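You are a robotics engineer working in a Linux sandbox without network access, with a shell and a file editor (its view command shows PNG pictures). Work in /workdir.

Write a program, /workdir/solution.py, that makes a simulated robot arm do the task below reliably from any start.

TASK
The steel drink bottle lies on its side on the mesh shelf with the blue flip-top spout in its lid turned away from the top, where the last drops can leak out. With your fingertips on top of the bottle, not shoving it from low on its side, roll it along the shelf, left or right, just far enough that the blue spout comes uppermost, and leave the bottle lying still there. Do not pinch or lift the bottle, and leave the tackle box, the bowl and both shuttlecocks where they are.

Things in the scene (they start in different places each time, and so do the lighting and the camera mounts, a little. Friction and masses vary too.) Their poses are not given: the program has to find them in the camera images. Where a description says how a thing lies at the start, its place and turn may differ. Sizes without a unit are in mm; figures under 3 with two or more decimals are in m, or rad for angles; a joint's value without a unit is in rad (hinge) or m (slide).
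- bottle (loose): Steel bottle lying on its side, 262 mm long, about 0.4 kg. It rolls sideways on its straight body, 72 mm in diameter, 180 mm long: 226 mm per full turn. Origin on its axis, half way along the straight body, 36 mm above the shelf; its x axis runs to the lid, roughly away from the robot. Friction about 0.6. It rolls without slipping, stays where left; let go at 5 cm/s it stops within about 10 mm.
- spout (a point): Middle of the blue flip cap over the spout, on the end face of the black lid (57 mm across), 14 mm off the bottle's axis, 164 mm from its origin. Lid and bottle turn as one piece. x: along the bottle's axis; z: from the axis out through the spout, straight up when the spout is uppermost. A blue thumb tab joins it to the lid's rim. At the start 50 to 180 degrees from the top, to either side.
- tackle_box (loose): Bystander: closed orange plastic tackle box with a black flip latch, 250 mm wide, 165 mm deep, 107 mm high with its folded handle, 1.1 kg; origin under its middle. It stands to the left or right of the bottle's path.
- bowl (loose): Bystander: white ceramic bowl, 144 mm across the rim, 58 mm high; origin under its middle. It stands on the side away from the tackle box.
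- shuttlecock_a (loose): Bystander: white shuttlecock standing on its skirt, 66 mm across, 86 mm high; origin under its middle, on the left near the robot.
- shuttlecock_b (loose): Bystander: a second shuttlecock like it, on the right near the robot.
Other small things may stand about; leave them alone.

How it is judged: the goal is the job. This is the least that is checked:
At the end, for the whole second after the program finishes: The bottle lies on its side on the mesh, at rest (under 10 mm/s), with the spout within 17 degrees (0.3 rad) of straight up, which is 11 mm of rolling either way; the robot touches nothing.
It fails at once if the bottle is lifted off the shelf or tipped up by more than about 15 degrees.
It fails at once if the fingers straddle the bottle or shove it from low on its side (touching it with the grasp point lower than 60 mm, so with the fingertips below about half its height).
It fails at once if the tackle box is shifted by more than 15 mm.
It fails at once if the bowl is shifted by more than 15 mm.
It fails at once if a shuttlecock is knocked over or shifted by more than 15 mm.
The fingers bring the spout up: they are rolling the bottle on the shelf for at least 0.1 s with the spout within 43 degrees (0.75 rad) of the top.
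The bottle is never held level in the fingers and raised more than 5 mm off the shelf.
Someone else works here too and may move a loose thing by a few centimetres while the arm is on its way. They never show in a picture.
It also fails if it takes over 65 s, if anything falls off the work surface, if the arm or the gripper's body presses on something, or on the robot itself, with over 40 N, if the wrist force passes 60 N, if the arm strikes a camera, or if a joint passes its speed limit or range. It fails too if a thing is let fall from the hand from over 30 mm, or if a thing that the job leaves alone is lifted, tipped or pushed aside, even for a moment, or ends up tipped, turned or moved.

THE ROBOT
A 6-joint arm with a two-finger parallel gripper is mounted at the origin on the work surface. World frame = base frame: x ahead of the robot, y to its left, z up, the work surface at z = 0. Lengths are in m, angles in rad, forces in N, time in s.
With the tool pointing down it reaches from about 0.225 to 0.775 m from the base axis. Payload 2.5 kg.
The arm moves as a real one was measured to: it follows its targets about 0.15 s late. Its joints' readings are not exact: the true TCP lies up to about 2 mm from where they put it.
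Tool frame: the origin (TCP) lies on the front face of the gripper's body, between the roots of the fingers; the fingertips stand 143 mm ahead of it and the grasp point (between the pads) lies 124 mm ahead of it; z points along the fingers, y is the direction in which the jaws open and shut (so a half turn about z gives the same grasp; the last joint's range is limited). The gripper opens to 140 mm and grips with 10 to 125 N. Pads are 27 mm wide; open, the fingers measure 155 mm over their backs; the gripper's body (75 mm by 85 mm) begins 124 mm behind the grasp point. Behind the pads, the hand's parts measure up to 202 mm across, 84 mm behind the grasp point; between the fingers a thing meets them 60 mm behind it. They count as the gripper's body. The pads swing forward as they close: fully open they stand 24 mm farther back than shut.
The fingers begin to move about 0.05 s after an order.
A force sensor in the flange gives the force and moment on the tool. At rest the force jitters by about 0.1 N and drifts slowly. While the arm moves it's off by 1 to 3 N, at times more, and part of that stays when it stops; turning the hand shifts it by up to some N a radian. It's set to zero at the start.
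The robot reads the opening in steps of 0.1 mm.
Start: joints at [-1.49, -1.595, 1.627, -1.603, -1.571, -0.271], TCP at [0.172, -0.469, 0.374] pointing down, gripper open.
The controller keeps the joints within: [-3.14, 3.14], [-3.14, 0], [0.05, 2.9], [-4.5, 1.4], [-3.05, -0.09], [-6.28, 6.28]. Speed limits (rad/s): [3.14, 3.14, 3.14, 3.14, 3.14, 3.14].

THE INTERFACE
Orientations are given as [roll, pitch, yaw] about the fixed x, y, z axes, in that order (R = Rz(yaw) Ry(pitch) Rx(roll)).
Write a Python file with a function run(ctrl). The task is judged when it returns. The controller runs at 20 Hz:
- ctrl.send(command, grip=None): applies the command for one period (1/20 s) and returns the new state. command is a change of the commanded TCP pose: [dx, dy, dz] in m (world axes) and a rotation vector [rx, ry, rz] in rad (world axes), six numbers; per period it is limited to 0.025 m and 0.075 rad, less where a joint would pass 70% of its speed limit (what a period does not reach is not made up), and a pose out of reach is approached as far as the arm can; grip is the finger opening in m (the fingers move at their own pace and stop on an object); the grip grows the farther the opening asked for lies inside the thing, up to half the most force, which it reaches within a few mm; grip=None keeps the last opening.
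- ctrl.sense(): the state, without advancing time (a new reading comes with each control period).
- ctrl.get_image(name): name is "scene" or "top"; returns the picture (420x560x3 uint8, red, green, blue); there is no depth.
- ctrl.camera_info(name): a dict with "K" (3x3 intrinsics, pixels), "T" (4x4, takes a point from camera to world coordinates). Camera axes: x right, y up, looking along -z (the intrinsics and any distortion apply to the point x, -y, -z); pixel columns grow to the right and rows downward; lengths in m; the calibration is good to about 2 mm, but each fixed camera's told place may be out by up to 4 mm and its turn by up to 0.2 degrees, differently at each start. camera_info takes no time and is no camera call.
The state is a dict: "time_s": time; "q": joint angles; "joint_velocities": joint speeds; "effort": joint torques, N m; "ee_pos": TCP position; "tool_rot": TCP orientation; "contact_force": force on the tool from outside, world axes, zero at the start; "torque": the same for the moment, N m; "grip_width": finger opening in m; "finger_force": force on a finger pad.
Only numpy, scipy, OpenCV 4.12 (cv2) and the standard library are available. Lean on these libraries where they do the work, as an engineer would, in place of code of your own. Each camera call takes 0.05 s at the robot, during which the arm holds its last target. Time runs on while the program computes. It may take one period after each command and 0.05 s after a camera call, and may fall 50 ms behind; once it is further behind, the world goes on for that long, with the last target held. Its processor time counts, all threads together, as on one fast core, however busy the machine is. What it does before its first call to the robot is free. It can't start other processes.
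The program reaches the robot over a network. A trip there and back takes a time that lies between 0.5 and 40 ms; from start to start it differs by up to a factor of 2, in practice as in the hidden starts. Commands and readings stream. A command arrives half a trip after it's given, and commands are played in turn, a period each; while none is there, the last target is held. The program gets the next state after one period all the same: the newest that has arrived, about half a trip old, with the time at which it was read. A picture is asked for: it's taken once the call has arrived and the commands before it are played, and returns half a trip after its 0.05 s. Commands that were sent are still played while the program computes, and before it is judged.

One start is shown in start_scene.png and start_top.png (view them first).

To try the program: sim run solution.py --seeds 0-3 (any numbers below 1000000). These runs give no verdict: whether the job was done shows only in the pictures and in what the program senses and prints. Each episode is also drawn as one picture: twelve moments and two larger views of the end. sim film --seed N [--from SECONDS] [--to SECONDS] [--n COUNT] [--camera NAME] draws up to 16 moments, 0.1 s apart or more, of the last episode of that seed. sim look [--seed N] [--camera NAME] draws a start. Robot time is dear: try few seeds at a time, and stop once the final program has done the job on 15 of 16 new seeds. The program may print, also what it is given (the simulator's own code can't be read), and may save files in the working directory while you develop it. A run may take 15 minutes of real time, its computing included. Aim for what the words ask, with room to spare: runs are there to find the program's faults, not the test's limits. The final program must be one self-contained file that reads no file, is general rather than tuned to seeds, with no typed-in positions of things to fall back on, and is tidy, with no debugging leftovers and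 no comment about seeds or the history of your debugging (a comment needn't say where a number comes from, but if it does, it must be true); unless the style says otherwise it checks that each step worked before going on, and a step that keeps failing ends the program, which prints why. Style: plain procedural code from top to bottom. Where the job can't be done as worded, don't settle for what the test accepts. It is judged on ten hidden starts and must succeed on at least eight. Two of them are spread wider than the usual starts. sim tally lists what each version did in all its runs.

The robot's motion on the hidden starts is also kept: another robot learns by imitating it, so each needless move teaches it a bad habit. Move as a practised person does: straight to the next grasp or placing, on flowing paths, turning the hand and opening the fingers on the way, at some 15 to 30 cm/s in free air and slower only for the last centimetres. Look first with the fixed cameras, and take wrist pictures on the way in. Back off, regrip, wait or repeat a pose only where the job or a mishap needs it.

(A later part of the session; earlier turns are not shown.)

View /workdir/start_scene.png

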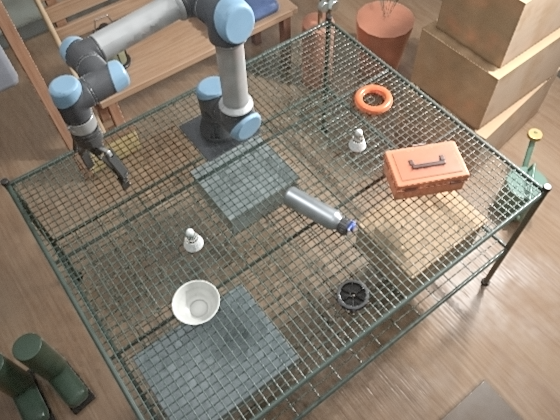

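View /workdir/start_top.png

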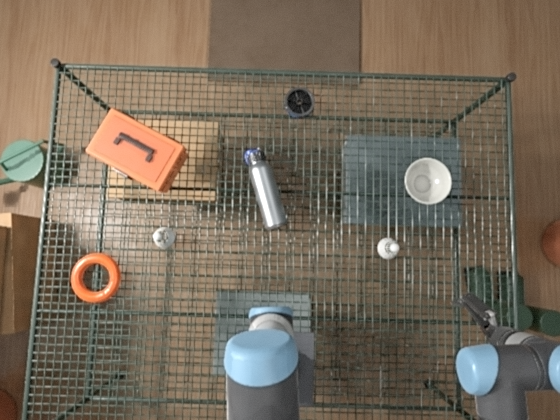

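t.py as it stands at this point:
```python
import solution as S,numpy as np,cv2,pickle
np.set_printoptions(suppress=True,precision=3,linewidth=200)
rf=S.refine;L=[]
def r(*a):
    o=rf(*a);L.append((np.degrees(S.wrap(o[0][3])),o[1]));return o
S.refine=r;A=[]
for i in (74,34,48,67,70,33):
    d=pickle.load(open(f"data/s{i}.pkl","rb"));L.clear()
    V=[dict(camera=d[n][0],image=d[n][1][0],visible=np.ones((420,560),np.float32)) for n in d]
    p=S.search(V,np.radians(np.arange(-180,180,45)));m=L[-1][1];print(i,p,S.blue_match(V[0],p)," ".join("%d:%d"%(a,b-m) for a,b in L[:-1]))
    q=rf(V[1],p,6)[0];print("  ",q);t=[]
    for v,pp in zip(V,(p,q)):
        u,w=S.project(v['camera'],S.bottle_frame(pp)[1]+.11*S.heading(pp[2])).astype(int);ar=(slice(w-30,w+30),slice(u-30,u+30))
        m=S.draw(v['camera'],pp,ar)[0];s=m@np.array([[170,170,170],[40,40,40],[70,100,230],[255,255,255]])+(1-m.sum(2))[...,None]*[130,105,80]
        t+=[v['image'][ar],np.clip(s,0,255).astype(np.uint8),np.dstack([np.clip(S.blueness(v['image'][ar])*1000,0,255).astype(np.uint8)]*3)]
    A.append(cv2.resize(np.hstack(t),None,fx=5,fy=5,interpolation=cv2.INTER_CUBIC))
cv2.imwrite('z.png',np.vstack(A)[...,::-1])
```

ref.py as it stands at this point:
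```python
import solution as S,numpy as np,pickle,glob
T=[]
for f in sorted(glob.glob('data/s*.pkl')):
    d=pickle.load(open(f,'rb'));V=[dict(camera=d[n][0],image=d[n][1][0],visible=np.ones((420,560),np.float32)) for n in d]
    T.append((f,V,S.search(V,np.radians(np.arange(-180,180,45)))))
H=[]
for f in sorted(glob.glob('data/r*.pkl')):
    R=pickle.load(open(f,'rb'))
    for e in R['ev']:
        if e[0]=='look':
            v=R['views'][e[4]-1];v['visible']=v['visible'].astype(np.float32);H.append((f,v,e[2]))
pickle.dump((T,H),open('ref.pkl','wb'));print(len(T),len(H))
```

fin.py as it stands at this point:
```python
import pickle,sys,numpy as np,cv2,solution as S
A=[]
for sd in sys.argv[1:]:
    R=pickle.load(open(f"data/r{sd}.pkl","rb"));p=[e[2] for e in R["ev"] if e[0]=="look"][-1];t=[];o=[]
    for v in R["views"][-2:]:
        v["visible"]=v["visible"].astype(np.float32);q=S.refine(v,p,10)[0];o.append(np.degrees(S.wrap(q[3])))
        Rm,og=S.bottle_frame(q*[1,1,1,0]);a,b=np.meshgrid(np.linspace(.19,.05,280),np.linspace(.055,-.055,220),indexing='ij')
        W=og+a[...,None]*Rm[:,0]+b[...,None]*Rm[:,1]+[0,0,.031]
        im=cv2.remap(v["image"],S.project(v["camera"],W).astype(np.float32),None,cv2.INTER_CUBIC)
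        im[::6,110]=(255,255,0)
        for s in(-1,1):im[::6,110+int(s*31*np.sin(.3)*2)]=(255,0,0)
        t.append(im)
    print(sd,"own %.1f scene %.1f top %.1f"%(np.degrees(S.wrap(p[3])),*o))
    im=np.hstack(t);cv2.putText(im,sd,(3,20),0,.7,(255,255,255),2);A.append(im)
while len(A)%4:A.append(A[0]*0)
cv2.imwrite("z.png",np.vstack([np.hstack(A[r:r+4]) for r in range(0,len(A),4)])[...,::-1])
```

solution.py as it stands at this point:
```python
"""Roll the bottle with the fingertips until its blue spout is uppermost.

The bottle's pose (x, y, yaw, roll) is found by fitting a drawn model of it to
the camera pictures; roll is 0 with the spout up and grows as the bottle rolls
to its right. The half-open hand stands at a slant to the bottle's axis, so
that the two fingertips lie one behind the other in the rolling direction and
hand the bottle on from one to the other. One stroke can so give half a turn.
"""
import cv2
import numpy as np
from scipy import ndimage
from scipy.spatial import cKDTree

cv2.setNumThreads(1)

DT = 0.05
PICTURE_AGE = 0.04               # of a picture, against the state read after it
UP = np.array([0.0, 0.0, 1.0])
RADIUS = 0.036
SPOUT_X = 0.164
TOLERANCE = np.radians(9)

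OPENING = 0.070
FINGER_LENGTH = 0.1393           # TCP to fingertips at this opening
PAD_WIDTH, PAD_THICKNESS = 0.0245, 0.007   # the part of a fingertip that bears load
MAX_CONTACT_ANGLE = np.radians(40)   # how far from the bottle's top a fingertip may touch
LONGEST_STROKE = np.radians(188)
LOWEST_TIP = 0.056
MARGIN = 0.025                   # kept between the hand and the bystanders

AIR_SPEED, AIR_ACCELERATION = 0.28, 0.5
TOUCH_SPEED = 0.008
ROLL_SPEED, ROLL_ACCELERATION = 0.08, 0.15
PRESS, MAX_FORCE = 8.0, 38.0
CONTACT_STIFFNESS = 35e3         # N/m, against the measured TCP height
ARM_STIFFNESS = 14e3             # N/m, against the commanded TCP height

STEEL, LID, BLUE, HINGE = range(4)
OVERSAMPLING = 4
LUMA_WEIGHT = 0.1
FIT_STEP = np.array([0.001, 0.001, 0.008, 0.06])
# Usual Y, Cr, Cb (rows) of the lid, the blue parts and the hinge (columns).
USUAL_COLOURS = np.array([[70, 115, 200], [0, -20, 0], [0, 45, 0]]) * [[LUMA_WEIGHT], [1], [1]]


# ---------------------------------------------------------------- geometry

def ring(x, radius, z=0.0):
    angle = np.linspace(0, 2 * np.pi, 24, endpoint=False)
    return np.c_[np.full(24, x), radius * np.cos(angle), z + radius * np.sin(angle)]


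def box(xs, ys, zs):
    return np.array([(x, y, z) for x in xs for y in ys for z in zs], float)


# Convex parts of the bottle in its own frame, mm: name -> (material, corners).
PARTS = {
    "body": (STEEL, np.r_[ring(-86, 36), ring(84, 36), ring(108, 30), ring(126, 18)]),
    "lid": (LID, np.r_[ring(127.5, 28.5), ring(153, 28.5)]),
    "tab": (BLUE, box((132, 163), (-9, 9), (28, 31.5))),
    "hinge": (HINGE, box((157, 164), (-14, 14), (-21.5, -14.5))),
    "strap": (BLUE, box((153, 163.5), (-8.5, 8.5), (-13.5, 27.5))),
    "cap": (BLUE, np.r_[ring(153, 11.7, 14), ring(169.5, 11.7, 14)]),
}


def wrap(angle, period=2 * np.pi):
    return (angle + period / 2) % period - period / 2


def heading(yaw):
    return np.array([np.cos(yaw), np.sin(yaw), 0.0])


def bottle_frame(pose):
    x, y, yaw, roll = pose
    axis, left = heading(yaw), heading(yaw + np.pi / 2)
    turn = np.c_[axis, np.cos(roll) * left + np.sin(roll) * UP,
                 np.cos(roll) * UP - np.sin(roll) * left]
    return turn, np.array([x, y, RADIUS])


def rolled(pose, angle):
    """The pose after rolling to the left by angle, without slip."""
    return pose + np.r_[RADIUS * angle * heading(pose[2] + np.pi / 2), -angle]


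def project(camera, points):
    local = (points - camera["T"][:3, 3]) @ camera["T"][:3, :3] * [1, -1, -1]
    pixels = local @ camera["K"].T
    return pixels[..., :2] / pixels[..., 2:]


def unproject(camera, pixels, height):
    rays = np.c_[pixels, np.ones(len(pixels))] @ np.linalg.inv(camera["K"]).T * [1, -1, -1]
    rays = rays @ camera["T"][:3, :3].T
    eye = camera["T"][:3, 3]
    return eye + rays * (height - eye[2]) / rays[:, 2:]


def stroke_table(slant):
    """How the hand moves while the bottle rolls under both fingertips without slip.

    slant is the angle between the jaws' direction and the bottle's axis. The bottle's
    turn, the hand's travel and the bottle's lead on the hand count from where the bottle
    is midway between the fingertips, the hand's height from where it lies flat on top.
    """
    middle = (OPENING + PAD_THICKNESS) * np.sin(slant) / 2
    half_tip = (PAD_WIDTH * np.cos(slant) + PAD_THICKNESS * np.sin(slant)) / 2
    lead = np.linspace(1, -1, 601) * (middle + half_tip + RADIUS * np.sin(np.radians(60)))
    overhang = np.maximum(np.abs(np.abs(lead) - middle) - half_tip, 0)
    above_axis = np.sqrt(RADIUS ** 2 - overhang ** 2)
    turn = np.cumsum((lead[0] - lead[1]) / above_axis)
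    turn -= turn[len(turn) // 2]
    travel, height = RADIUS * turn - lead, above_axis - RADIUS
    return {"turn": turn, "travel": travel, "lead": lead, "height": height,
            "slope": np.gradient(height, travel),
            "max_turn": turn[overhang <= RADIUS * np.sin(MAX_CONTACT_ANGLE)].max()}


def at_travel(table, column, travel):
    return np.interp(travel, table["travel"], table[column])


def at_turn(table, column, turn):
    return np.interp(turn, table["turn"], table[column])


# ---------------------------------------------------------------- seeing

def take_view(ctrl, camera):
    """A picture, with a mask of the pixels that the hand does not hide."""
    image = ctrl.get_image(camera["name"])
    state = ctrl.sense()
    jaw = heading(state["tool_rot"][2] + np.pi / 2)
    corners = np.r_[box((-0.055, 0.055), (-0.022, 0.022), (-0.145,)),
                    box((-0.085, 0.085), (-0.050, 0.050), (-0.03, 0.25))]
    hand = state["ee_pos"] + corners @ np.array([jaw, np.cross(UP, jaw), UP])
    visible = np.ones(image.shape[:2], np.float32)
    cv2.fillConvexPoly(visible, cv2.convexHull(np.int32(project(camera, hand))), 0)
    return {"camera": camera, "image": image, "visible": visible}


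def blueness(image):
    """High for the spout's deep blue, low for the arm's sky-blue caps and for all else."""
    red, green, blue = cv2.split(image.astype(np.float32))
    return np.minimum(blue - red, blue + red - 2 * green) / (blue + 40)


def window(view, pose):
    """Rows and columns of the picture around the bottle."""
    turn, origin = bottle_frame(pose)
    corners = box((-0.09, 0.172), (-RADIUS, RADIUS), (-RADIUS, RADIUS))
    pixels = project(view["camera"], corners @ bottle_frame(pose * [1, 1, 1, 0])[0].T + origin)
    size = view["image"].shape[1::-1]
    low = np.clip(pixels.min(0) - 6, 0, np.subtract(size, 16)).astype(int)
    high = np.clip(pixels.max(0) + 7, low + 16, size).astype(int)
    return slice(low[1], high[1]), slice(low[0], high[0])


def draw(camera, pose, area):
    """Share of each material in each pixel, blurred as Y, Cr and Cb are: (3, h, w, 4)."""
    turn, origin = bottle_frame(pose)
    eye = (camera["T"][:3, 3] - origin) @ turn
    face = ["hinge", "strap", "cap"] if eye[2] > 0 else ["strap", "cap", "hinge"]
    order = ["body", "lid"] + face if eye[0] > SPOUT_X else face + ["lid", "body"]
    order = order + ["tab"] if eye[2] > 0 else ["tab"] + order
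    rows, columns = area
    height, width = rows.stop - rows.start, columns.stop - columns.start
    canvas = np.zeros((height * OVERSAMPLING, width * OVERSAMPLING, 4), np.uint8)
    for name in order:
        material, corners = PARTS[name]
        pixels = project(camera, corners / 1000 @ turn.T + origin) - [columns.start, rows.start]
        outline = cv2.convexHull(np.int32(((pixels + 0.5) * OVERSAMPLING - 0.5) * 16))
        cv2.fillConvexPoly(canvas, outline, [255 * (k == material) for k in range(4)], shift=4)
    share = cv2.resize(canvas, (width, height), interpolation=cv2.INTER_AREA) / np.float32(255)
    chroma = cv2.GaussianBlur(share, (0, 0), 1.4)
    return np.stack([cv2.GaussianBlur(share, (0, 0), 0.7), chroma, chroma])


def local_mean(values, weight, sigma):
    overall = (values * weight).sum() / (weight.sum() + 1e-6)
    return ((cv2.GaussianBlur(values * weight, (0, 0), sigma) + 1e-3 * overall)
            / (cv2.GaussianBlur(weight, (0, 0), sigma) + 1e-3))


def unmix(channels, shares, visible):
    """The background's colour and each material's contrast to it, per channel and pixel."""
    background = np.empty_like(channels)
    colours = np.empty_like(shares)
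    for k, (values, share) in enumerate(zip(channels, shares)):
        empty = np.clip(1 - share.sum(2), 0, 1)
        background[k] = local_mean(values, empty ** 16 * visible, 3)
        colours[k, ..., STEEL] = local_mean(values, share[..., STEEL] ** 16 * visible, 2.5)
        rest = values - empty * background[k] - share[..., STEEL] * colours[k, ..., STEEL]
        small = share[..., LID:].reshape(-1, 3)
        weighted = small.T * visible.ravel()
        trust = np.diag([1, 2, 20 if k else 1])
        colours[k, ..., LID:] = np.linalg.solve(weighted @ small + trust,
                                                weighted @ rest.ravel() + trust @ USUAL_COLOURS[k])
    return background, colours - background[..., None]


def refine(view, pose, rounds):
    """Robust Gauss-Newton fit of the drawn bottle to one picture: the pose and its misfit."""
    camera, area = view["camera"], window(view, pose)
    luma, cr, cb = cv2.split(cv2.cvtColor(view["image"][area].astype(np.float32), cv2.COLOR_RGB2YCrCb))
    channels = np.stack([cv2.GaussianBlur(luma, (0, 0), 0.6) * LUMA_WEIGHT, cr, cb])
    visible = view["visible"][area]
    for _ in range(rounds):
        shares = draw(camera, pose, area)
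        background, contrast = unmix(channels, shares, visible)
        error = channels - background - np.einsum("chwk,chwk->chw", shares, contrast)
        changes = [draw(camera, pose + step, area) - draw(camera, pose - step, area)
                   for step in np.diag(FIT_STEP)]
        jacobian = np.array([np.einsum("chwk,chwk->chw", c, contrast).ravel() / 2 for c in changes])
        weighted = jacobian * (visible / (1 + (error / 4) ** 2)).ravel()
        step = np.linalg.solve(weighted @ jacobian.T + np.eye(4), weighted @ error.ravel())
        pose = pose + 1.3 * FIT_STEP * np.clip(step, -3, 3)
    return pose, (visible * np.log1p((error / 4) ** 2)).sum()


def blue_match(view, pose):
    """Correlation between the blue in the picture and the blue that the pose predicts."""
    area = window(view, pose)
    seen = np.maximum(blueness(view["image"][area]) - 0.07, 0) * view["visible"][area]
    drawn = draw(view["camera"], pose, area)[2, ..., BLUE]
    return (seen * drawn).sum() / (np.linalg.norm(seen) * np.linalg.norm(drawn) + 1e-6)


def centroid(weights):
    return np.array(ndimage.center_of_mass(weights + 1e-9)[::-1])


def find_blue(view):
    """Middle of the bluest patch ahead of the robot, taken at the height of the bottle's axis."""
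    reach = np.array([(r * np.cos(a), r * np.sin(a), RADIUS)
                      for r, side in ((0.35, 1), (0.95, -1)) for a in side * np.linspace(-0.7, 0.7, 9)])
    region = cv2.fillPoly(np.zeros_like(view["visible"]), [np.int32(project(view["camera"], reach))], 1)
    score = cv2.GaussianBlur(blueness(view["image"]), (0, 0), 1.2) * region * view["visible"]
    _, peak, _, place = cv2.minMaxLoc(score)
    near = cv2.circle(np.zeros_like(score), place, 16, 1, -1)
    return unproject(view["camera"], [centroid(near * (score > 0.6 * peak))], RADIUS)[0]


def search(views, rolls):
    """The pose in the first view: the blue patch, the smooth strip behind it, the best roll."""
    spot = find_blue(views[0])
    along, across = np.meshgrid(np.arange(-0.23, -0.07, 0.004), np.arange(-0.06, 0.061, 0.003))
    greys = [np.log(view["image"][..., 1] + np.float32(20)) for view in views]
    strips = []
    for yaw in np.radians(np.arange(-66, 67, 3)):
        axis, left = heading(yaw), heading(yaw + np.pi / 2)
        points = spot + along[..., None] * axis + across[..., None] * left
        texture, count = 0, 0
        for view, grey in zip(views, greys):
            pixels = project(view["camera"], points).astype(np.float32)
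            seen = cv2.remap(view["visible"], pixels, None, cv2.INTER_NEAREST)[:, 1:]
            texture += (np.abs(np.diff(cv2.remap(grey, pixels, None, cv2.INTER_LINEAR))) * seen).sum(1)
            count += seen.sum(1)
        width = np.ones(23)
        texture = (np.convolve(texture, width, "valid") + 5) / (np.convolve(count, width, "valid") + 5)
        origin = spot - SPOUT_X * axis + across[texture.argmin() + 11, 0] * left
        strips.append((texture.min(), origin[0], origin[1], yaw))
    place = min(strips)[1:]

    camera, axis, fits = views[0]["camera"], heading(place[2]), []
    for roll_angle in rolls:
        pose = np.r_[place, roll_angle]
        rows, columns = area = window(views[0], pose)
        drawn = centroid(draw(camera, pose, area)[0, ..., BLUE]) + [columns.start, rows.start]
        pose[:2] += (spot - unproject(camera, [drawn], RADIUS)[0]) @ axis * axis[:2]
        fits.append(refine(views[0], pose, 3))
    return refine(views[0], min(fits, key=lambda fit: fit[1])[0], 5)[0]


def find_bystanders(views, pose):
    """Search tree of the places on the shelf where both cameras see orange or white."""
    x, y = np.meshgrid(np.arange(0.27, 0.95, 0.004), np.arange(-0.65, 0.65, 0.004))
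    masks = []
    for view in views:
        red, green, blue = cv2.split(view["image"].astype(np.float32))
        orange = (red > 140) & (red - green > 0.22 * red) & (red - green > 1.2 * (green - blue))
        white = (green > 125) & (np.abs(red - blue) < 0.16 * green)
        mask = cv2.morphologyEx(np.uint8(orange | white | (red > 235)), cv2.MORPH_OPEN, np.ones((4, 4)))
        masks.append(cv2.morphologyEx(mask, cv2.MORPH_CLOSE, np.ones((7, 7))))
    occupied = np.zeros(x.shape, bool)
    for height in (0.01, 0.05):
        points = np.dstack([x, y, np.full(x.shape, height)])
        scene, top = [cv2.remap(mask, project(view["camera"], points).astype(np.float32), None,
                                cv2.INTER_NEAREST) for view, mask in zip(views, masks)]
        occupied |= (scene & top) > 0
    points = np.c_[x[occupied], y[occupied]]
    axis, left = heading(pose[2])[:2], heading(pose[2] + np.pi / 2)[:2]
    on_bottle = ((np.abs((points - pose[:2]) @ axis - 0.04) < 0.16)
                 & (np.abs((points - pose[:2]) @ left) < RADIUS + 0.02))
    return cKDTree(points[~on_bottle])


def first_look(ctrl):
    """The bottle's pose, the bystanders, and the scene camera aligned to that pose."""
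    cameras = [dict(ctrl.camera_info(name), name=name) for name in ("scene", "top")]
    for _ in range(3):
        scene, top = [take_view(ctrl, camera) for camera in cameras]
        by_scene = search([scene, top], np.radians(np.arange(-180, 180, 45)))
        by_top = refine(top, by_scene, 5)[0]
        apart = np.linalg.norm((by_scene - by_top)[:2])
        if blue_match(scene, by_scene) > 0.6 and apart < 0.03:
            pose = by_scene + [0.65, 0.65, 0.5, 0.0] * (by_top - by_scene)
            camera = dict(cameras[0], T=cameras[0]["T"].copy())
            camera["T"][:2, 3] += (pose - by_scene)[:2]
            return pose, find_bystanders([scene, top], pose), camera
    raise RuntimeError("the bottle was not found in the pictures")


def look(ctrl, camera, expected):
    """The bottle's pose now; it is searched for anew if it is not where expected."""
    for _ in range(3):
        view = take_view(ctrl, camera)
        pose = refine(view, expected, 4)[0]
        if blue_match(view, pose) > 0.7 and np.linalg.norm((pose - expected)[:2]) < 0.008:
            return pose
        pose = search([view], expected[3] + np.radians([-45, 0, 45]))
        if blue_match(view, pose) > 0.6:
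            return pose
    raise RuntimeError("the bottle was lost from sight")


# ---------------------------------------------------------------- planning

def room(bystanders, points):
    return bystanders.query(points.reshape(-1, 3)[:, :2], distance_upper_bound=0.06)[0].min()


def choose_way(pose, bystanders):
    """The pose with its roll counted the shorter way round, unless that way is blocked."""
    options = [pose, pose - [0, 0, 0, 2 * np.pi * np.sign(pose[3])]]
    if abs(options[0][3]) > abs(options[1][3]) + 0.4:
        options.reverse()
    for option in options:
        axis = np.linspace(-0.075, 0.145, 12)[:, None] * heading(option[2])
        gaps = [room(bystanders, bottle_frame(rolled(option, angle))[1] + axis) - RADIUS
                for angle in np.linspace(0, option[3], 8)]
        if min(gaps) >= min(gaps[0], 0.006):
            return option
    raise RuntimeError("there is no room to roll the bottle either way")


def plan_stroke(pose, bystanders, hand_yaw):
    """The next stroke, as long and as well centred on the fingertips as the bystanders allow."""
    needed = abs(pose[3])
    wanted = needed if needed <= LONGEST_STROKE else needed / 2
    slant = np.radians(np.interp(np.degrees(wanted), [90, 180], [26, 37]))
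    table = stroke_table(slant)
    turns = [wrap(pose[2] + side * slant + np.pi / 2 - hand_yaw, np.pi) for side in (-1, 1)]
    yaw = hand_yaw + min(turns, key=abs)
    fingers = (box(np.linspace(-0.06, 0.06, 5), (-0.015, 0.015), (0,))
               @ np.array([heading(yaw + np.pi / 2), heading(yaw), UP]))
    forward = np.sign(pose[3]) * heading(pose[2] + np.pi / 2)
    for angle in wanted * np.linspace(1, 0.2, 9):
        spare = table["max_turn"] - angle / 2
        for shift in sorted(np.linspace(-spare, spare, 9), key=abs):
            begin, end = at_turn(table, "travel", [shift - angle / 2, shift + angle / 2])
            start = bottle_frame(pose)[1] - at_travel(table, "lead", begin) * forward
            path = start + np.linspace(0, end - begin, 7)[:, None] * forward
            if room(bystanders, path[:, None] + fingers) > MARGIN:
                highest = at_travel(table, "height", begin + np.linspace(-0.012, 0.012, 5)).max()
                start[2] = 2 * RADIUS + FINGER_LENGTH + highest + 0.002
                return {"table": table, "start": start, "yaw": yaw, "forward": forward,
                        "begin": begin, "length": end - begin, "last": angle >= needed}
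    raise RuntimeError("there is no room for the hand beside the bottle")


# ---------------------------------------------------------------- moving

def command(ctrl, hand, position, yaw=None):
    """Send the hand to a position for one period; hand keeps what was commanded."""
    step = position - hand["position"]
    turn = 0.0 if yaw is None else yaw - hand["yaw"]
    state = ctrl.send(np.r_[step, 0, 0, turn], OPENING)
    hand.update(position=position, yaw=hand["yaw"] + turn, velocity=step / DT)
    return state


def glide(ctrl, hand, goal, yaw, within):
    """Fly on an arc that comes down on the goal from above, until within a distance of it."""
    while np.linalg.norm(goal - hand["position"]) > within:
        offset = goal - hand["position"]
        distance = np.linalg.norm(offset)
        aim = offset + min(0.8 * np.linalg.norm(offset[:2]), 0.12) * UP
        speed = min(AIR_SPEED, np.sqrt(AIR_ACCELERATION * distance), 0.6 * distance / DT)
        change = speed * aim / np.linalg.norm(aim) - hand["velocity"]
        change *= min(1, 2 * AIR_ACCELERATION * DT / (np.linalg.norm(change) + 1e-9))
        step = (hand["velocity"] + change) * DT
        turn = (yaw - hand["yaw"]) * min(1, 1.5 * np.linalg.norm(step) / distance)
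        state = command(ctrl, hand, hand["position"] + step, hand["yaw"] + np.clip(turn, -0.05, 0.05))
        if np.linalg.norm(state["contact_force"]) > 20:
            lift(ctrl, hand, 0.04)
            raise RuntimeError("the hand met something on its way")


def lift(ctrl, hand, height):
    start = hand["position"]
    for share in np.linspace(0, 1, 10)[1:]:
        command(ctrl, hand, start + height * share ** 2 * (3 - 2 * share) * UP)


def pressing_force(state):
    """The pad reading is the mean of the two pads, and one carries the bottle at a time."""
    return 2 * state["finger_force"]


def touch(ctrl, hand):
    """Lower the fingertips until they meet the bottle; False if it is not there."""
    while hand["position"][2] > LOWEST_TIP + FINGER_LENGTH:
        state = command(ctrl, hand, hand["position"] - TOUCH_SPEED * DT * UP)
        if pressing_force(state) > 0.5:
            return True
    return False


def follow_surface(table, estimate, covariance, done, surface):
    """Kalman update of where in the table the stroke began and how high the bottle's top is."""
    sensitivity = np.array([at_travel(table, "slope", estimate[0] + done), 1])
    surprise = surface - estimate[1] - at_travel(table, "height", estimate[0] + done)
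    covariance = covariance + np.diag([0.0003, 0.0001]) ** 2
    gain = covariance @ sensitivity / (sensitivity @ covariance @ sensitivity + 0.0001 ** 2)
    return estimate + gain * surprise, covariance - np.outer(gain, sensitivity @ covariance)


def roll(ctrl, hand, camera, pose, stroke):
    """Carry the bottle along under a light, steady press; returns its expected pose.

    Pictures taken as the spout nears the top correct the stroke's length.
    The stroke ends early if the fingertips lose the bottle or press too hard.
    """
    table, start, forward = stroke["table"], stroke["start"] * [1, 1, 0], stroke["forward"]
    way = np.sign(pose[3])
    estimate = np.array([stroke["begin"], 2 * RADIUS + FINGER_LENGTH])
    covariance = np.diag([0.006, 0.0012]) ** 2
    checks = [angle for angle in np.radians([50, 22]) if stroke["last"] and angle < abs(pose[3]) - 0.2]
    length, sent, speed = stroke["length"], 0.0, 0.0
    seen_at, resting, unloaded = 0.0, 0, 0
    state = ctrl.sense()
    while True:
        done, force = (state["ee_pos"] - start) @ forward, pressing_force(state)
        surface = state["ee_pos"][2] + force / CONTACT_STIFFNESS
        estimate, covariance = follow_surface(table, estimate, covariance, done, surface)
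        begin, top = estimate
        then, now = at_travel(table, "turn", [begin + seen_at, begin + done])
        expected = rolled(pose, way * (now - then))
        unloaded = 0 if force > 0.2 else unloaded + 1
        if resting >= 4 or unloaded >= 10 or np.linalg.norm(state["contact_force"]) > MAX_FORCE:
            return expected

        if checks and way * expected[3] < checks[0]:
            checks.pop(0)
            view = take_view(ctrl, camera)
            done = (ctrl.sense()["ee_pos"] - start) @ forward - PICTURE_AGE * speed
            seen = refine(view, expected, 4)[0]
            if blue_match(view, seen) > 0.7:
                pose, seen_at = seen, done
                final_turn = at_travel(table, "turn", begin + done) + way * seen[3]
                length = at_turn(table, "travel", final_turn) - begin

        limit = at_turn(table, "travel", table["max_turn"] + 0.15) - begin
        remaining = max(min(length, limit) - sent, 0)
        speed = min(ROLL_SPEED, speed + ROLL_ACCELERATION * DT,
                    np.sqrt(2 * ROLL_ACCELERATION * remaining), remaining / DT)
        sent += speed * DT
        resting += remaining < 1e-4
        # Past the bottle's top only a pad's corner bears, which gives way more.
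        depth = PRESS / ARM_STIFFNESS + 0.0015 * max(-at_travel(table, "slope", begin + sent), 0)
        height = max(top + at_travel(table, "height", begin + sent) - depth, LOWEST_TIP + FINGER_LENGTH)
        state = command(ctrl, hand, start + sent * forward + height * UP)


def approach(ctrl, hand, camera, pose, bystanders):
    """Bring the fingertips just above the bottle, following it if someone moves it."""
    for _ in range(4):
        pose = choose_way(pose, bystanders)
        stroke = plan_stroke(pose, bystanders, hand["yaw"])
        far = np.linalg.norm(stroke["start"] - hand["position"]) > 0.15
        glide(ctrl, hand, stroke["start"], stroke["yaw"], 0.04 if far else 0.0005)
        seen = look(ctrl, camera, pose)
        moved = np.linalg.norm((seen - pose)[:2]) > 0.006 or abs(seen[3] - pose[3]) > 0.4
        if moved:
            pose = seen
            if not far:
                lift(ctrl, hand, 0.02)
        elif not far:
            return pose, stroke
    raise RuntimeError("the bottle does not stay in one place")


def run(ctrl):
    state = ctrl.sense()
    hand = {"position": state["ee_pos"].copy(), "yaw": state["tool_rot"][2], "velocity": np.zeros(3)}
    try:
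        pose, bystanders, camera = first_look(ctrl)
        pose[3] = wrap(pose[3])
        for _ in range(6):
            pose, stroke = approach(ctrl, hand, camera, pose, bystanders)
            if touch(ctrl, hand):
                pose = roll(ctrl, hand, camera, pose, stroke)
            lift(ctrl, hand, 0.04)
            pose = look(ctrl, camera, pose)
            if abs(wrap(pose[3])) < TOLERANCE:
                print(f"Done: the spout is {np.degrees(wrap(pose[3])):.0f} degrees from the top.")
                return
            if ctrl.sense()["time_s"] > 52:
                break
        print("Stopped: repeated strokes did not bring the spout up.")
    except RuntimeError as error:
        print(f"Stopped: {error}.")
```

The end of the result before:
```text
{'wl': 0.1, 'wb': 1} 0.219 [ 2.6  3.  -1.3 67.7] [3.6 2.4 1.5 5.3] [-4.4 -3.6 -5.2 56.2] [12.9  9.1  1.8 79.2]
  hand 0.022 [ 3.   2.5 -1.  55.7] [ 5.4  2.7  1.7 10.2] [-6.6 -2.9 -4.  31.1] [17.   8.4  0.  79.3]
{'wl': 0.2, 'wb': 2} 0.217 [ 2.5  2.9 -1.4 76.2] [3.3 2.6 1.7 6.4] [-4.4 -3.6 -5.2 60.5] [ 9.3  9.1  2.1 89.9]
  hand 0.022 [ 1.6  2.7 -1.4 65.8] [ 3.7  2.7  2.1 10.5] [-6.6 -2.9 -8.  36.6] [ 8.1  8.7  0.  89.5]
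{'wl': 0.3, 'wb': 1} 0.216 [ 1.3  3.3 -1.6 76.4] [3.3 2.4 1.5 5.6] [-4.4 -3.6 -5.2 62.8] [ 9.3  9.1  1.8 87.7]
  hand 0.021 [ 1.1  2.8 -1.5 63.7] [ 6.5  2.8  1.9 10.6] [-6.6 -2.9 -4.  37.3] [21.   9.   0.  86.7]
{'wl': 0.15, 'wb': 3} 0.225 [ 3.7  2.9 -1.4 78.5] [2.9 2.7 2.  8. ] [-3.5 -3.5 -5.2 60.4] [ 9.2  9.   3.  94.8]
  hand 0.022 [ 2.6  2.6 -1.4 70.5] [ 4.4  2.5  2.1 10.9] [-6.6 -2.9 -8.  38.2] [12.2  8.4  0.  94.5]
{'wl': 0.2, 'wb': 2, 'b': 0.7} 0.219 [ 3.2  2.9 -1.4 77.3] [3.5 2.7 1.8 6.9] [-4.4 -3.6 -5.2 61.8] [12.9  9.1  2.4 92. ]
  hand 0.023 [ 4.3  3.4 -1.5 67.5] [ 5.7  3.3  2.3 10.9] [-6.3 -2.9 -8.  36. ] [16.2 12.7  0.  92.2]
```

```bash
cd /workdir; export OMP_NUM_THREADS=1; python3 - <<'E'
s=open('solution.py').read()
def rep(a,b,n=1):
    global s
    assert s.count(a)==n,a
    s=s.replace(a,b)
a=s.index("def centroid(");b=s.index("def find_bystanders")
s=s[:a]+'''def outline_filter(cell):
    """Matched filter seen from above: smooth grey steel, a darker lid, blue beyond it.

    Returns the filter and the cell in it that holds the bottle's origin.
    """
    origin = np.round(np.array([0.12, 0.06]) / cell).astype(int)
    y, x = np.mgrid[-origin[1]:origin[1] + 1, -origin[0]:round(0.19 / cell)] * cell
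    body, neck, shoulder, lid, spout = [
        (x > back) & (x < front) & (np.abs(y) < half_width) for back, front, half_width in
        [(-0.088, 0.105, 0.037), (0, 0.155, 0.027), (0.085, 0.118, 0.018),
         (0.126, 0.150, 0.022), (0.138, 0.172, 0.026)]]
    inside = body | neck
    layers = [inside / inside.sum() - ~inside / (~inside).sum(),
              0.2 * (shoulder / shoulder.sum() - lid / lid.sum()), 2 * spout / spout.sum()]
    return np.dstack(layers).astype(np.float32), origin


def find_outline(views, centre, reach, yaws, cell):
    """Rough x, y and yaw of the bottle within reach of centre, and the filter's response there."""
    kernel, origin = outline_filter(cell)
    cues = []
    for view in views:
        red, green, blue = cv2.split(view["image"].astype(np.float32))
        grey = np.clip(1.5 - 10 * (red - blue) / (green + 40), 0, 1)
        spout = np.clip(blueness(view["image"]) - 0.04, 0, 0.15)
        cues.append(cv2.merge([np.log(green + 20), grey, spout, view["visible"]]))
    cells = round(reach / cell)
    width, height = 2 * cells + kernel.shape[1], 2 * cells + kernel.shape[0]
    corners = np.float32([[0, 0], [width, 0], [width, height], [0, height]])
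    found = []
    for yaw in yaws:
        axes = cell * np.array([heading(yaw), heading(yaw + np.pi / 2)])
        shelf = np.r_[centre, RADIUS] + (corners - origin - cells) @ axes
        layers = 0
        for view, cue in zip(views, cues):
            warp = cv2.getPerspectiveTransform(np.float32(project(view["camera"], shelf)), corners)
            light, grey, spout, visible = cv2.split(cv2.warpPerspective(cue, warp, (width, height)))
            smooth = np.exp(-np.abs(np.diff(light, prepend=light[:, :1])) / 0.08)
            layers += cv2.merge([(grey * smooth - 0.3) * visible,
                                 np.clip(light - 4.9, -0.5, 0.4) * visible, spout * visible])
        _, peak, _, place = cv2.minMaxLoc(cv2.matchTemplate(layers, kernel, cv2.TM_CCORR))
        found.append((peak / len(views), *(centre + (np.subtract(place, cells) @ axes)[:2]), yaw))
    response, *place = max(found)
    return np.array(place), response


def best_fit(view, place, rolls):
    """The pose near a rough place, starting from the best of several rolls."""
    fits = [refine(view, np.r_[place, angle], 3) for angle in rolls]
    return refine(view, min(fits, key=lambda fit: fit[1])[0], 4)[0]


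'''+s[b:]
rep("from scipy import ndimage\n","")
rep('''        by_scene = search([scene, top], np.radians(np.arange(-180, 180, 45)))
''','''        place, _ = find_outline([scene, top], REACH_MIDDLE, 0.3, np.radians(np.arange(-64, 65, 8)), 0.008)
        place, response = find_outline([scene, top], place[:2], 0.03, place[2] + YAW_SPREAD, 0.004)
        by_scene = best_fit(scene, place, np.radians(np.arange(-180, 180, 45)))
''')
rep("if blue_match(scene, by_scene) > 0.6 and apart < 0.03:","if response > 0.35 and apart < 0.03:")
a=s.index("def look(");b=s.index("# ---------------------------------------------------------------- planning")
s=s[:a]+'''def look(ctrl, camera, expected):
    """The bottle's pose now, which may be some centimetres from the expected one."""
    for attempt in range(3):
        view = take_view(ctrl, camera)
        place, response = find_outline([view], expected[:2], 0.06 * (1 + attempt),
                                       expected[2] + YAW_SPREAD, 0.004)
        if attempt:
            pose = best_fit(view, place, expected[3] + np.radians(np.arange(-180, 180, 45)))
        elif np.linalg.norm(place[:2] - expected[:2]) > 0.012:
            pose = best_fit(view, place, expected[3] + np.radians([-35, 0, 35]))
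        else:
            pose = refine(view, expected, 4)[0]
        spout_in_sight = abs(wrap(pose[3])) < np.radians(45)
        if response > 0.2 and (not spout_in_sight or blue_match(view, pose) > 0.6):
            return pose
    raise RuntimeError("the bottle was lost from sight")


'''+s[b:]
rep("OVERSAMPLING = 4\n","REACH_MIDDLE = np.array([0.5, 0.0])   # of the arm's reach, straight ahead\nYAW_SPREAD = np.radians(np.arange(-12, 13, 4))\nOVERSAMPLING = 4\n")
open('solution.py','w').write(s)
E
cat > t2.py <<'E'
import solution as S,numpy as np,pickle,time,glob
np.set_printoptions(suppress=True,precision=1,linewidth=200)
T,H=pickle.load(open('ref.pkl','rb'))
def err(p,q):d=np.r_[p[:2]-q[:2],0];return np.array([d@S.heading(q[2])*1e3,d@S.heading(q[2]+np.pi/2)*1e3,*np.degrees(S.wrap(p[2:]-q[2:]))])
class C:
    def __init__(s,V):s.V=dict(zip(("scene","top"),V))
    def camera_info(s,n):return s.V[n]['camera']
S.take_view=lambda c,cam:dict(c.V[cam.get('name','scene')],camera=cam)
E=[];t=time.time()
for f,V,p in T:
    try:q,b,c=S.first_look(C(V))
    except RuntimeError:print(f,'fail');continue
    q[:2]-=c['T'][:2,3]-V[0]['camera']['T'][:2,3];E.append(err(q,p))
    if abs(E[-1][3])>8 or abs(E[-1][:2]).max()>3:print(f,E[-1],np.degrees(p[3]))
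E=np.array(E);print((time.time()-t)/len(T),E.std(0),abs(E).max(0))
rng=np.random.default_rng(0)
for d in(0,.01,.02,.035,.05):
    E=[];t=time.time()
    for f,v,p in H+[(f,V[0],p) for f,V,p in T]:
        a=rng.uniform(0,7);e=p+[d*np.cos(a),d*np.sin(a),rng.normal()*d*2,rng.normal()*(.05+d*5)]
        try:E.append(err(S.look(C([v]),v['camera'],e),p))
        except RuntimeError:print(f,'fail');continue
        if abs(E[-1][3])>15 or abs(E[-1][:2]).max()>5:print('  ',f,E[-1],np.degrees(p[3]).round())
    E=np.array(E);print(d,round((time.time()-t)/len(E),3),E.std(0),abs(E).max(0))
E
python3 t2.py
```

```text
data/s47.pkl [ 0.9  0.2  0.4 27.9] -54.56968165097267
data/s84.pkl [  2.   -0.1  -0.6 -22.5] 139.39704621758335
0.33582033812999723 [0.3 0.2 0.4 4.3] [ 2.   0.7  1.4 27.9]
0 0.045 [0.1 0.3 0.1 1.3] [0.4 0.9 0.4 6.6]
   data/s16.pkl [ 1.  18.5 -7.7  7.6] -144.0
   data/s7.pkl [-0.9  0.3 -0.2 17.8] 127.0
0.01 0.075 [0.4 1.7 0.7 3. ] [ 1.6 18.5  7.7 17.8]
   data/r7.pkl [-1.1 -0.4  0.2 18.1] 128.0
   data/s16.pkl [ 1.2 18.7 -7.8  8.3] -144.0
   data/s84.pkl [  1.7   0.   -0.3 -23.5] 139.0
0.02 0.115 [0.3 1.7 0.7 3.4] [ 2.  18.7  7.8 23.5]
   data/r7.pkl [-1.2 -0.2 -0.2 23.3] 128.0
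   data/s16.pkl [ 1.3 18.5 -7.9  9.4] -144.0
   data/s84.pkl [  1.7  -0.2  -0.2 -20.8] 139.0
0.035 0.114 [0.3 1.7 0.7 3.5] [ 1.7 18.5  7.9 23.3]
   data/r7.pkl [-1.3  0.4 -0.4 22.5] 129.0
   data/r7.pkl [-1.2  0.3 -0.3 22.9] 128.0
   data/s16.pkl [ 1.4 18.6 -8.1 10.8] -144.0
   data/s27.pkl [ 0.4  0.2 -0.  16. ] -83.0
   data/s84.pkl [  1.8   0.   -0.3 -21.2] 139.0
0.05 0.12 [0.3 1.7 0.7 3.9] [ 1.8 18.6  8.1 22.9]
```

```bash
cd /workdir; export OMP_NUM_THREADS=1; cat > t.py <<'E'
import solution as S,numpy as np,cv2,pickle
np.set_printoptions(suppress=True,precision=2,linewidth=200)
T,H=pickle.load(open('ref.pkl','rb'));T={f:(V,p) for f,V,p in T};A=[]
for i in (47,84,7,27,16):
    V,p=T[f"data/s{i}.pkl"];t=[]
    for v in V:
        q=S.refine(v,p,6)[0]
        print(i," ".join("%d>%d:%d"%(np.degrees(S.wrap(p[3]))+a,np.degrees(S.wrap(o[0][3])),o[1]) for a in range(-45,46,15) for o in [S.refine(v,q*[1,1,1,0]+[0,0,0,p[3]+np.radians(a)],8)]))
        u,w=S.project(v['camera'],S.bottle_frame(q)[1]+(.13 if i!=16 else .03)*S.heading(q[2])).astype(int);h=20 if i!=16 else 50;ar=(slice(w-h,w+h),slice(u-h,u+h))
        m=S.draw(v['camera'],q,ar)[0];s=m@np.array([[170,170,170],[40,40,40],[70,100,230],[255,255,255]])+(1-m.sum(2))[...,None]*[130,105,80]
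        t+=[v['image'][ar],np.clip(s,0,255).astype(np.uint8)]
    A.append(cv2.resize(np.hstack(t),(1280,320),interpolation=cv2.INTER_CUBIC))
for y in S.YAW_SPREAD:print(np.degrees(y),S.find_outline(V[:1],p[:2],.06,[p[2]+y],.004))
cv2.imwrite('z.png',np.vstack(A)[...,::-1])
E
python3 t.py
```

View /workdir/z.png

```text
47 -99>-81:2323 -84>-75:2327 -69>-69:2327 -54>-55:2310 -39>-54:2312 -24>-41:2345 -9>-41:2347
47 -99>-120:2541 -84>-63:2403 -69>-46:2262 -54>-46:2262 -39>-46:2263 -24>-46:2262 -9>-46:2276
84 94>115:1746 109>115:1727 124>112:1742 139>139:1748 154>140:1742 169>139:1748 184>145:1762
84 94>120:837 109>118:837 124>124:839 139>124:844 154>124:842 169>129:972 184>-156:1113
7 82>124:1684 97>125:1682 112>121:1688 127>117:1684 142>134:1703 157>142:1695 172>145:1693
7 82>130:1127 97>131:1127 112>131:1128 127>131:1127 142>131:1128 157>164:1223 172>163:1222
27 -128>-90:2146 -113>-90:2144 -98>-82:2144 -83>-80:2141 -68>-76:2146 -53>-80:2132 -38>-58:2149
27 -128>-113:1951 -113>-109:1957 -98>-115:1950 -83>-56:1701 -68>-57:1699 -53>-55:1696 -38>-56:1700
16 -189>-145:1694 -174>-144:1694 -159>-145:1695 -144>-145:1691 -129>-144:1693 -114>-144:1693 -99>-144:1692
16 -189>174:1155 -174>-158:1094 -159>-159:1093 -144>-155:1094 -129>-155:1093 -114>-155:1094 -99>-155:1093
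-12.000000000000002 (array([ 0.42,  0.05, -0.1 ]), 0.5802909135818481)
-8.0 (array([ 0.42,  0.05, -0.03]), 0.6356900334358215)
-4.0 (array([0.42, 0.04, 0.04]), 0.6452580690383911)
0.0 (array([0.42, 0.04, 0.11]), 0.6128607988357544)
4.0 (array([0.42, 0.03, 0.18]), 0.5310971140861511)
8.0 (array([0.42, 0.02, 0.25]), 0.4564415216445923)
12.000000000000002 (array([0.42, 0.02, 0.32]), 0.37877076864242554)
```

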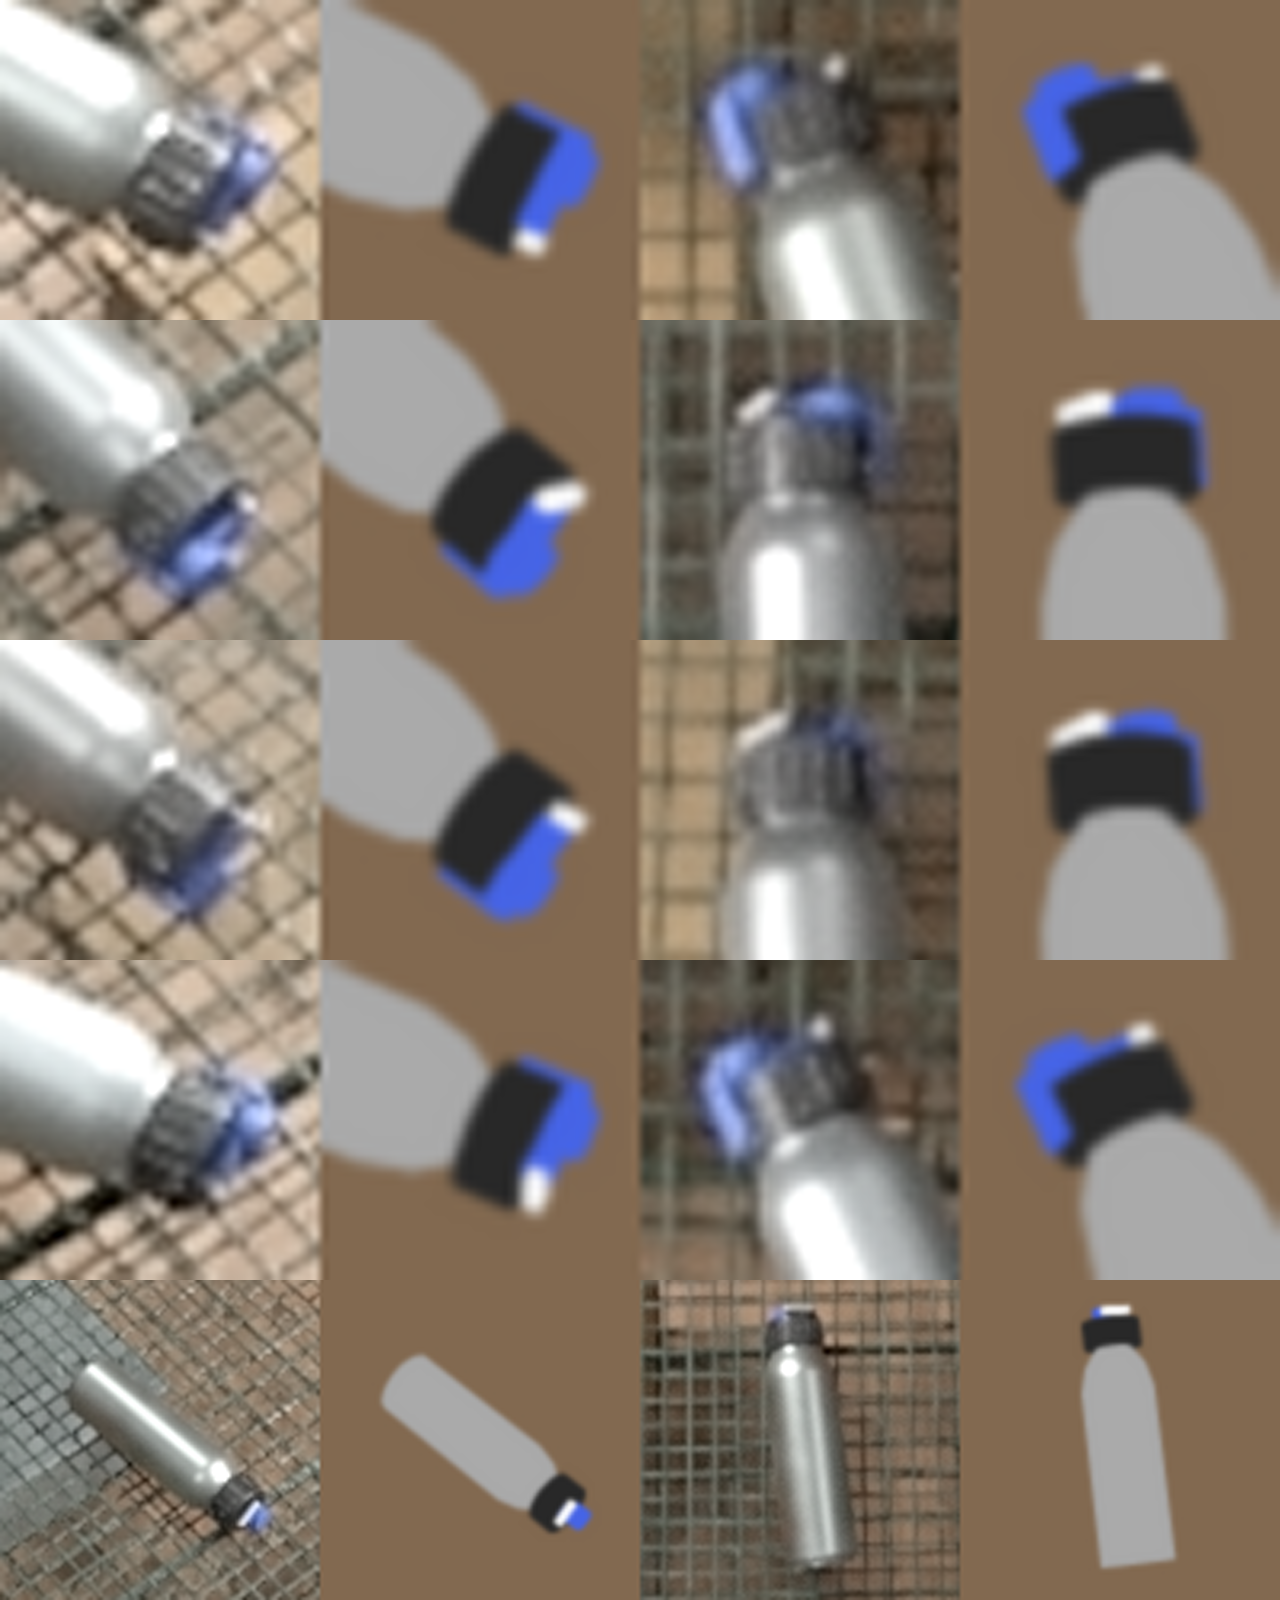

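```bash
cd /workdir; export OMP_NUM_THREADS=1; python3 - <<'E'
s=open('solution.py').read()
def rep(a,b,n=1):
    global s
    assert s.count(a)==n,a
    s=s.replace(a,b)
a=s.index("def refine(");b=s.index("def blue_match")
s=s[:a]+'''def compare(view, pose, area):
    """Picture minus drawn bottle, and the materials' contrasts that it was drawn with."""
    luma, cr, cb = cv2.split(cv2.cvtColor(view["image"][area].astype(np.float32), cv2.COLOR_RGB2YCrCb))
    channels = np.stack([cv2.GaussianBlur(luma, (0, 0), 0.6) * LUMA_WEIGHT, cr, cb])
    shares = draw(view["camera"], pose, area)
    background, contrast = unmix(channels, shares, view["visible"][area])
    return channels - background - np.einsum("chwk,chwk->chw", shares, contrast), contrast


def misfit(view, pose, area):
    error, _ = compare(view, pose, area)
    return (view["visible"][area] * np.log1p((error / COLOUR_NOISE) ** 2)).sum()


def refine(view, pose, rounds):
    """Robust Gauss-Newton fit of the drawn bottle to one picture."""
    camera, area = view["camera"], window(view, pose)
    for _ in range(rounds):
        error, contrast = compare(view, pose, area)
        changes = [draw(camera, pose + step, area) - draw(camera, pose - step, area)
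                   for step in np.diag(FIT_STEP)]
        jacobian = np.array([np.einsum("chwk,chwk->chw", c, contrast).ravel() / 2 for c in changes])
        weighted = jacobian * (view["visible"][area] / (1 + (error / COLOUR_NOISE) ** 2)).ravel()
        step = np.linalg.solve(weighted @ jacobian.T + np.eye(4), weighted @ error.ravel())
        pose = pose + 1.3 * FIT_STEP * np.clip(step, -3, 3)
    return pose


def best_fit(view, starts):
    fits = [refine(view, start, 3) for start in starts]
    area = window(view, fits[0])
    return refine(view, min(fits, key=lambda fit: misfit(view, fit, area)), 3)


def best_roll(views, poses):
    """The roll near the first view's that suits all the views, each with its own pose."""
    rolls = poses[0][3] + np.radians(np.arange(-42, 43, 7))
    return min(rolls, key=lambda angle: sum(misfit(view, np.r_[pose[:3], angle], window(view, pose))
                                            for view, pose in zip(views, poses)))


'''+s[b:]
a=s.index("def best_fit(view, place");b=s.index("def find_bystanders");s=s[:a]+s[b:]
rep("best_fit(scene, place, np.radians(np.arange(-180, 180, 45)))","best_fit(scene, [np.r_[place, angle] for angle in ALL_ROLLS])")
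rep("refine(top, by_scene, 5)[0]","refine(top, by_scene, 5)")
rep('''            camera = dict(cameras[0]''','''            pose[3] = wrap(best_roll([scene, top], [by_scene, by_top]))
            camera = dict(cameras[0]''')
rep("        pose[3] = wrap(pose[3])\n","")
a=s.index("        if attempt:");b=s.index("        spout_in_sight")
s=s[:a]+'''        # The lid's end of the outline is the sure one: the hand hides part of the other.
        shift = (place - expected[:3])[:2] + SPOUT_X * (heading(place[2]) - heading(expected[2]))[:2]
        if attempt:
            pose = best_fit(view, [np.r_[place, expected[3] + angle] for angle in ALL_ROLLS])
        elif np.linalg.norm(shift) > 0.012:
            pose = best_fit(view, [expected + np.r_[shift, 0, angle] for angle in (0, -0.6, 0.6)]
                            + [np.r_[place, expected[3]]])
        else:
            pose = refine(view, expected, 4)
'''+s[b:]
rep("OVERSAMPLING = 4\n","ALL_ROLLS = np.radians(np.arange(-180, 180, 45))\nOVERSAMPLING = 4\nCOLOUR_NOISE = 4.0\n")
a=s.index("        if checks and way");b=s.index("        # Past the bottle")
s=s[:a]+'''        if checks and way * expected[3] < checks[0]:
            checks.pop(0)
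            view = take_view(ctrl, camera)
            done = (ctrl.sense()["ee_pos"] - start) @ forward - PICTURE_AGE * speed
            seen = refine(view, expected, 4)
            worth_it = bool(checks) or abs(seen[3] - expected[3]) > TOLERANCE * 2 / 3
            if worth_it and blue_match(view, seen) > 0.7:
                pose, seen_at, resting = seen, done, 0
                final_turn = at_travel(table, "turn", begin + done) + way * seen[3]
                length = at_turn(table, "travel", final_turn) - begin

        limit = at_turn(table, "travel", table["max_turn"] + 0.15) - begin
        remaining = min(length, max(limit, sent)) - sent
        speed = np.sign(remaining) * min(ROLL_SPEED, abs(speed) + ROLL_ACCELERATION * DT, abs(remaining) / DT,
                                         np.sqrt(2 * ROLL_ACCELERATION * abs(remaining)))
        sent += speed * DT
        resting += abs(remaining) < 1e-4
'''+s[b:]
rep('np.radians([50, 22]) if stroke["last"] and angle < abs(pose[3]) - 0.2]','np.radians([45, 22, 3]) if stroke["last"] and angle < abs(pose[3]) - 0.1]')
rep('''        moved = np.linalg.norm((seen - pose)[:2]) > 0.006 or abs(seen[3] - pose[3]) > 0.4
        if moved:
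            pose = seen
''','''        if np.linalg.norm((seen - pose)[:2]) > 0.006:
            # One camera alone is too unsure of the roll to tell a small change in it.
            pose = seen if abs(seen[3] - pose[3]) > 0.45 else np.r_[seen[:3], pose[3]]
''')
open('solution.py','w').write(s)
E
sed -i 's/q=S.refine(v,p,10)\[0\]/q=S.refine(v,p,10)/' fin.py; sed -i 's/r=f(r\[0\])/r=f(r)/' rep.py; sed -i 's/refine blue_match search/refine blue_match/' wrap.txt
python3 t2.py
cat > sw.py <<'E'
import solution as S,numpy as np,pickle,glob
from solution import *
np.set_printoptions(suppress=True,precision=0,linewidth=200)
F=[]
for f in sorted(glob.glob('data/r*.pkl')):
    R=pickle.load(open(f,'rb'));l=[e[2] for e in R['ev'] if e[0]=='look']
    if l:
        for v in R['views'][-2:]:v['visible']=v['visible'].astype(np.float32)
        F.append((R['views'][-2:],l[-1]))
P0=dict(S.PARTS)
for name,ch in [('base',{}),('z30',{"tab":(BLUE,box((132,163),(-9,9),(28,30)))}),('z33',{"tab":(BLUE,box((132,163),(-9,9),(28,33)))}),('z35',{"tab":(BLUE,box((132,163),(-8,8),(29,35)))}),('w7',{"tab":(BLUE,box((132,163),(-7,7),(28,31.5)))}),
  ('lid27',{"lid":(LID,np.r_[ring(127.5,27),ring(153,27)])}),('b35',{"body":(STEEL,np.r_[ring(-86,34.5),ring(84,34.5),ring(108,29),ring(126,18)])})]:
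    S.PARTS.update(P0);S.PARTS.update(ch);O=[];M=0
    for V,p in F:
        Q=[refine(v,p,10) for v in V];O.append([np.degrees(wrap(q[3])) for q in Q]);M+=sum(misfit(v,q,window(v,p)) for v,q in zip(V,Q))
    O=np.array(O);d=O[:,0]-O[:,1];print(name,"%.1f %.1f diff %.1f sd %.1f"%(*O.mean(0),d.mean(),d.std()),int(M),d)
E
python3 sw.py
```

```text
data/s27.pkl [-0.4  0.2  0.2 20.4] -83.13542214594035
data/s74.pkl [  0.6  -0.2  -0.1 -14.1] -154.9188956994239
data/s75.pkl [ 0.1  0.2  0.1 14.8] -70.1594153664735
data/s84.pkl [  1.9  -0.2  -0.7 -17.4] 139.39704621758335
0.4774007976055145 [0.3 0.2 0.4 4.6] [ 1.9  1.   1.5 20.4]
0 0.05 [0.1 0.3 0.1 1.3] [0.4 0.9 0.4 6.6]
   data/s16.pkl [ 1.1 18.7 -7.8  8.1] -144.0
   data/s84.pkl [  1.7   0.   -0.2 -22.3] 139.0
0.01 0.099 [0.4 1.7 0.7 3.1] [ 1.7 18.7  7.8 22.3]
   data/s16.pkl [ 1.  18.5 -7.7  7.7] -144.0
   data/s46.pkl [ 0.6 11.6 -4.4  6.7] -64.0
   data/s71.pkl [ 7.1 -2.3 -1.   6.5] 125.0
   data/s84.pkl [  2.1  -0.3  -0.2 -24.3] 139.0
0.02 0.146 [0.7 2.  0.9 3.1] [ 7.1 18.5  7.7 24.3]
   data/s16.pkl [ 1.5 18.5 -8.  10.6] -144.0
   data/s84.pkl [  2.    0.   -0.3 -23.8] 139.0
0.035 0.157 [0.3 1.7 0.7 3.4] [ 2.  18.5  8.  23.8]
   data/s14.pkl [  5.6  51.3 -17.  -15.6] -144.0
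   data/s16.pkl [ 1.3 18.6 -7.9  9.3] -144.0
   data/s74.pkl [ 0.  -0.  -0.4 15.4] -155.0
   data/s84.pkl [  1.9  -0.4  -0.2 -24. ] 139.0
0.05 0.15 [0.6 4.8 1.7 3.4] [ 5.6 51.3 17.  24. ]
base 0.9 -2.2 diff 3.1 sd 2.7 46900 [ 4.  1.  4.  2.  2.  3.  5.  4.  4. -1.  2.  0. 11.  3.  3.]
z30 0.7 -2.3 diff 3.0 sd 3.1 47033 [ 4.  0.  4.  1.  4.  3.  6.  4.  4. -2. -1.  1. 12.  3.  1.]
z33 0.6 -2.2 diff 2.7 sd 2.7 46818 [ 4.  0.  4.  1.  3.  4.  5.  4.  3. -2.  0. -0. 10.  3.  3.]
z35 1.2 -2.2 diff 3.4 sd 3.1 47673 [ 4.  0.  3.  2.  3.  4.  5.  3.  6. -2.  2.  1. 12.  3.  3.]
w7 1.1 -2.9 diff 4.0 sd 3.1 49069 [ 5.  2.  5.  5.  4.  5.  6.  4.  5. -4.  4.  0. 12.  4.  5.]
lid27 0.5 -2.0 diff 2.5 sd 2.6 46742 [ 3. -0.  3.  2.  3.  2.  5.  4.  3. -1. -2. -0.  9.  3.  3.]
b35 1.0 -2.2 diff 3.1 sd 2.6 46335 [ 5.  0.  5.  2.  4.  3.  5.  4.  3. -1.  1. -1. 11.  4.  2.]
```

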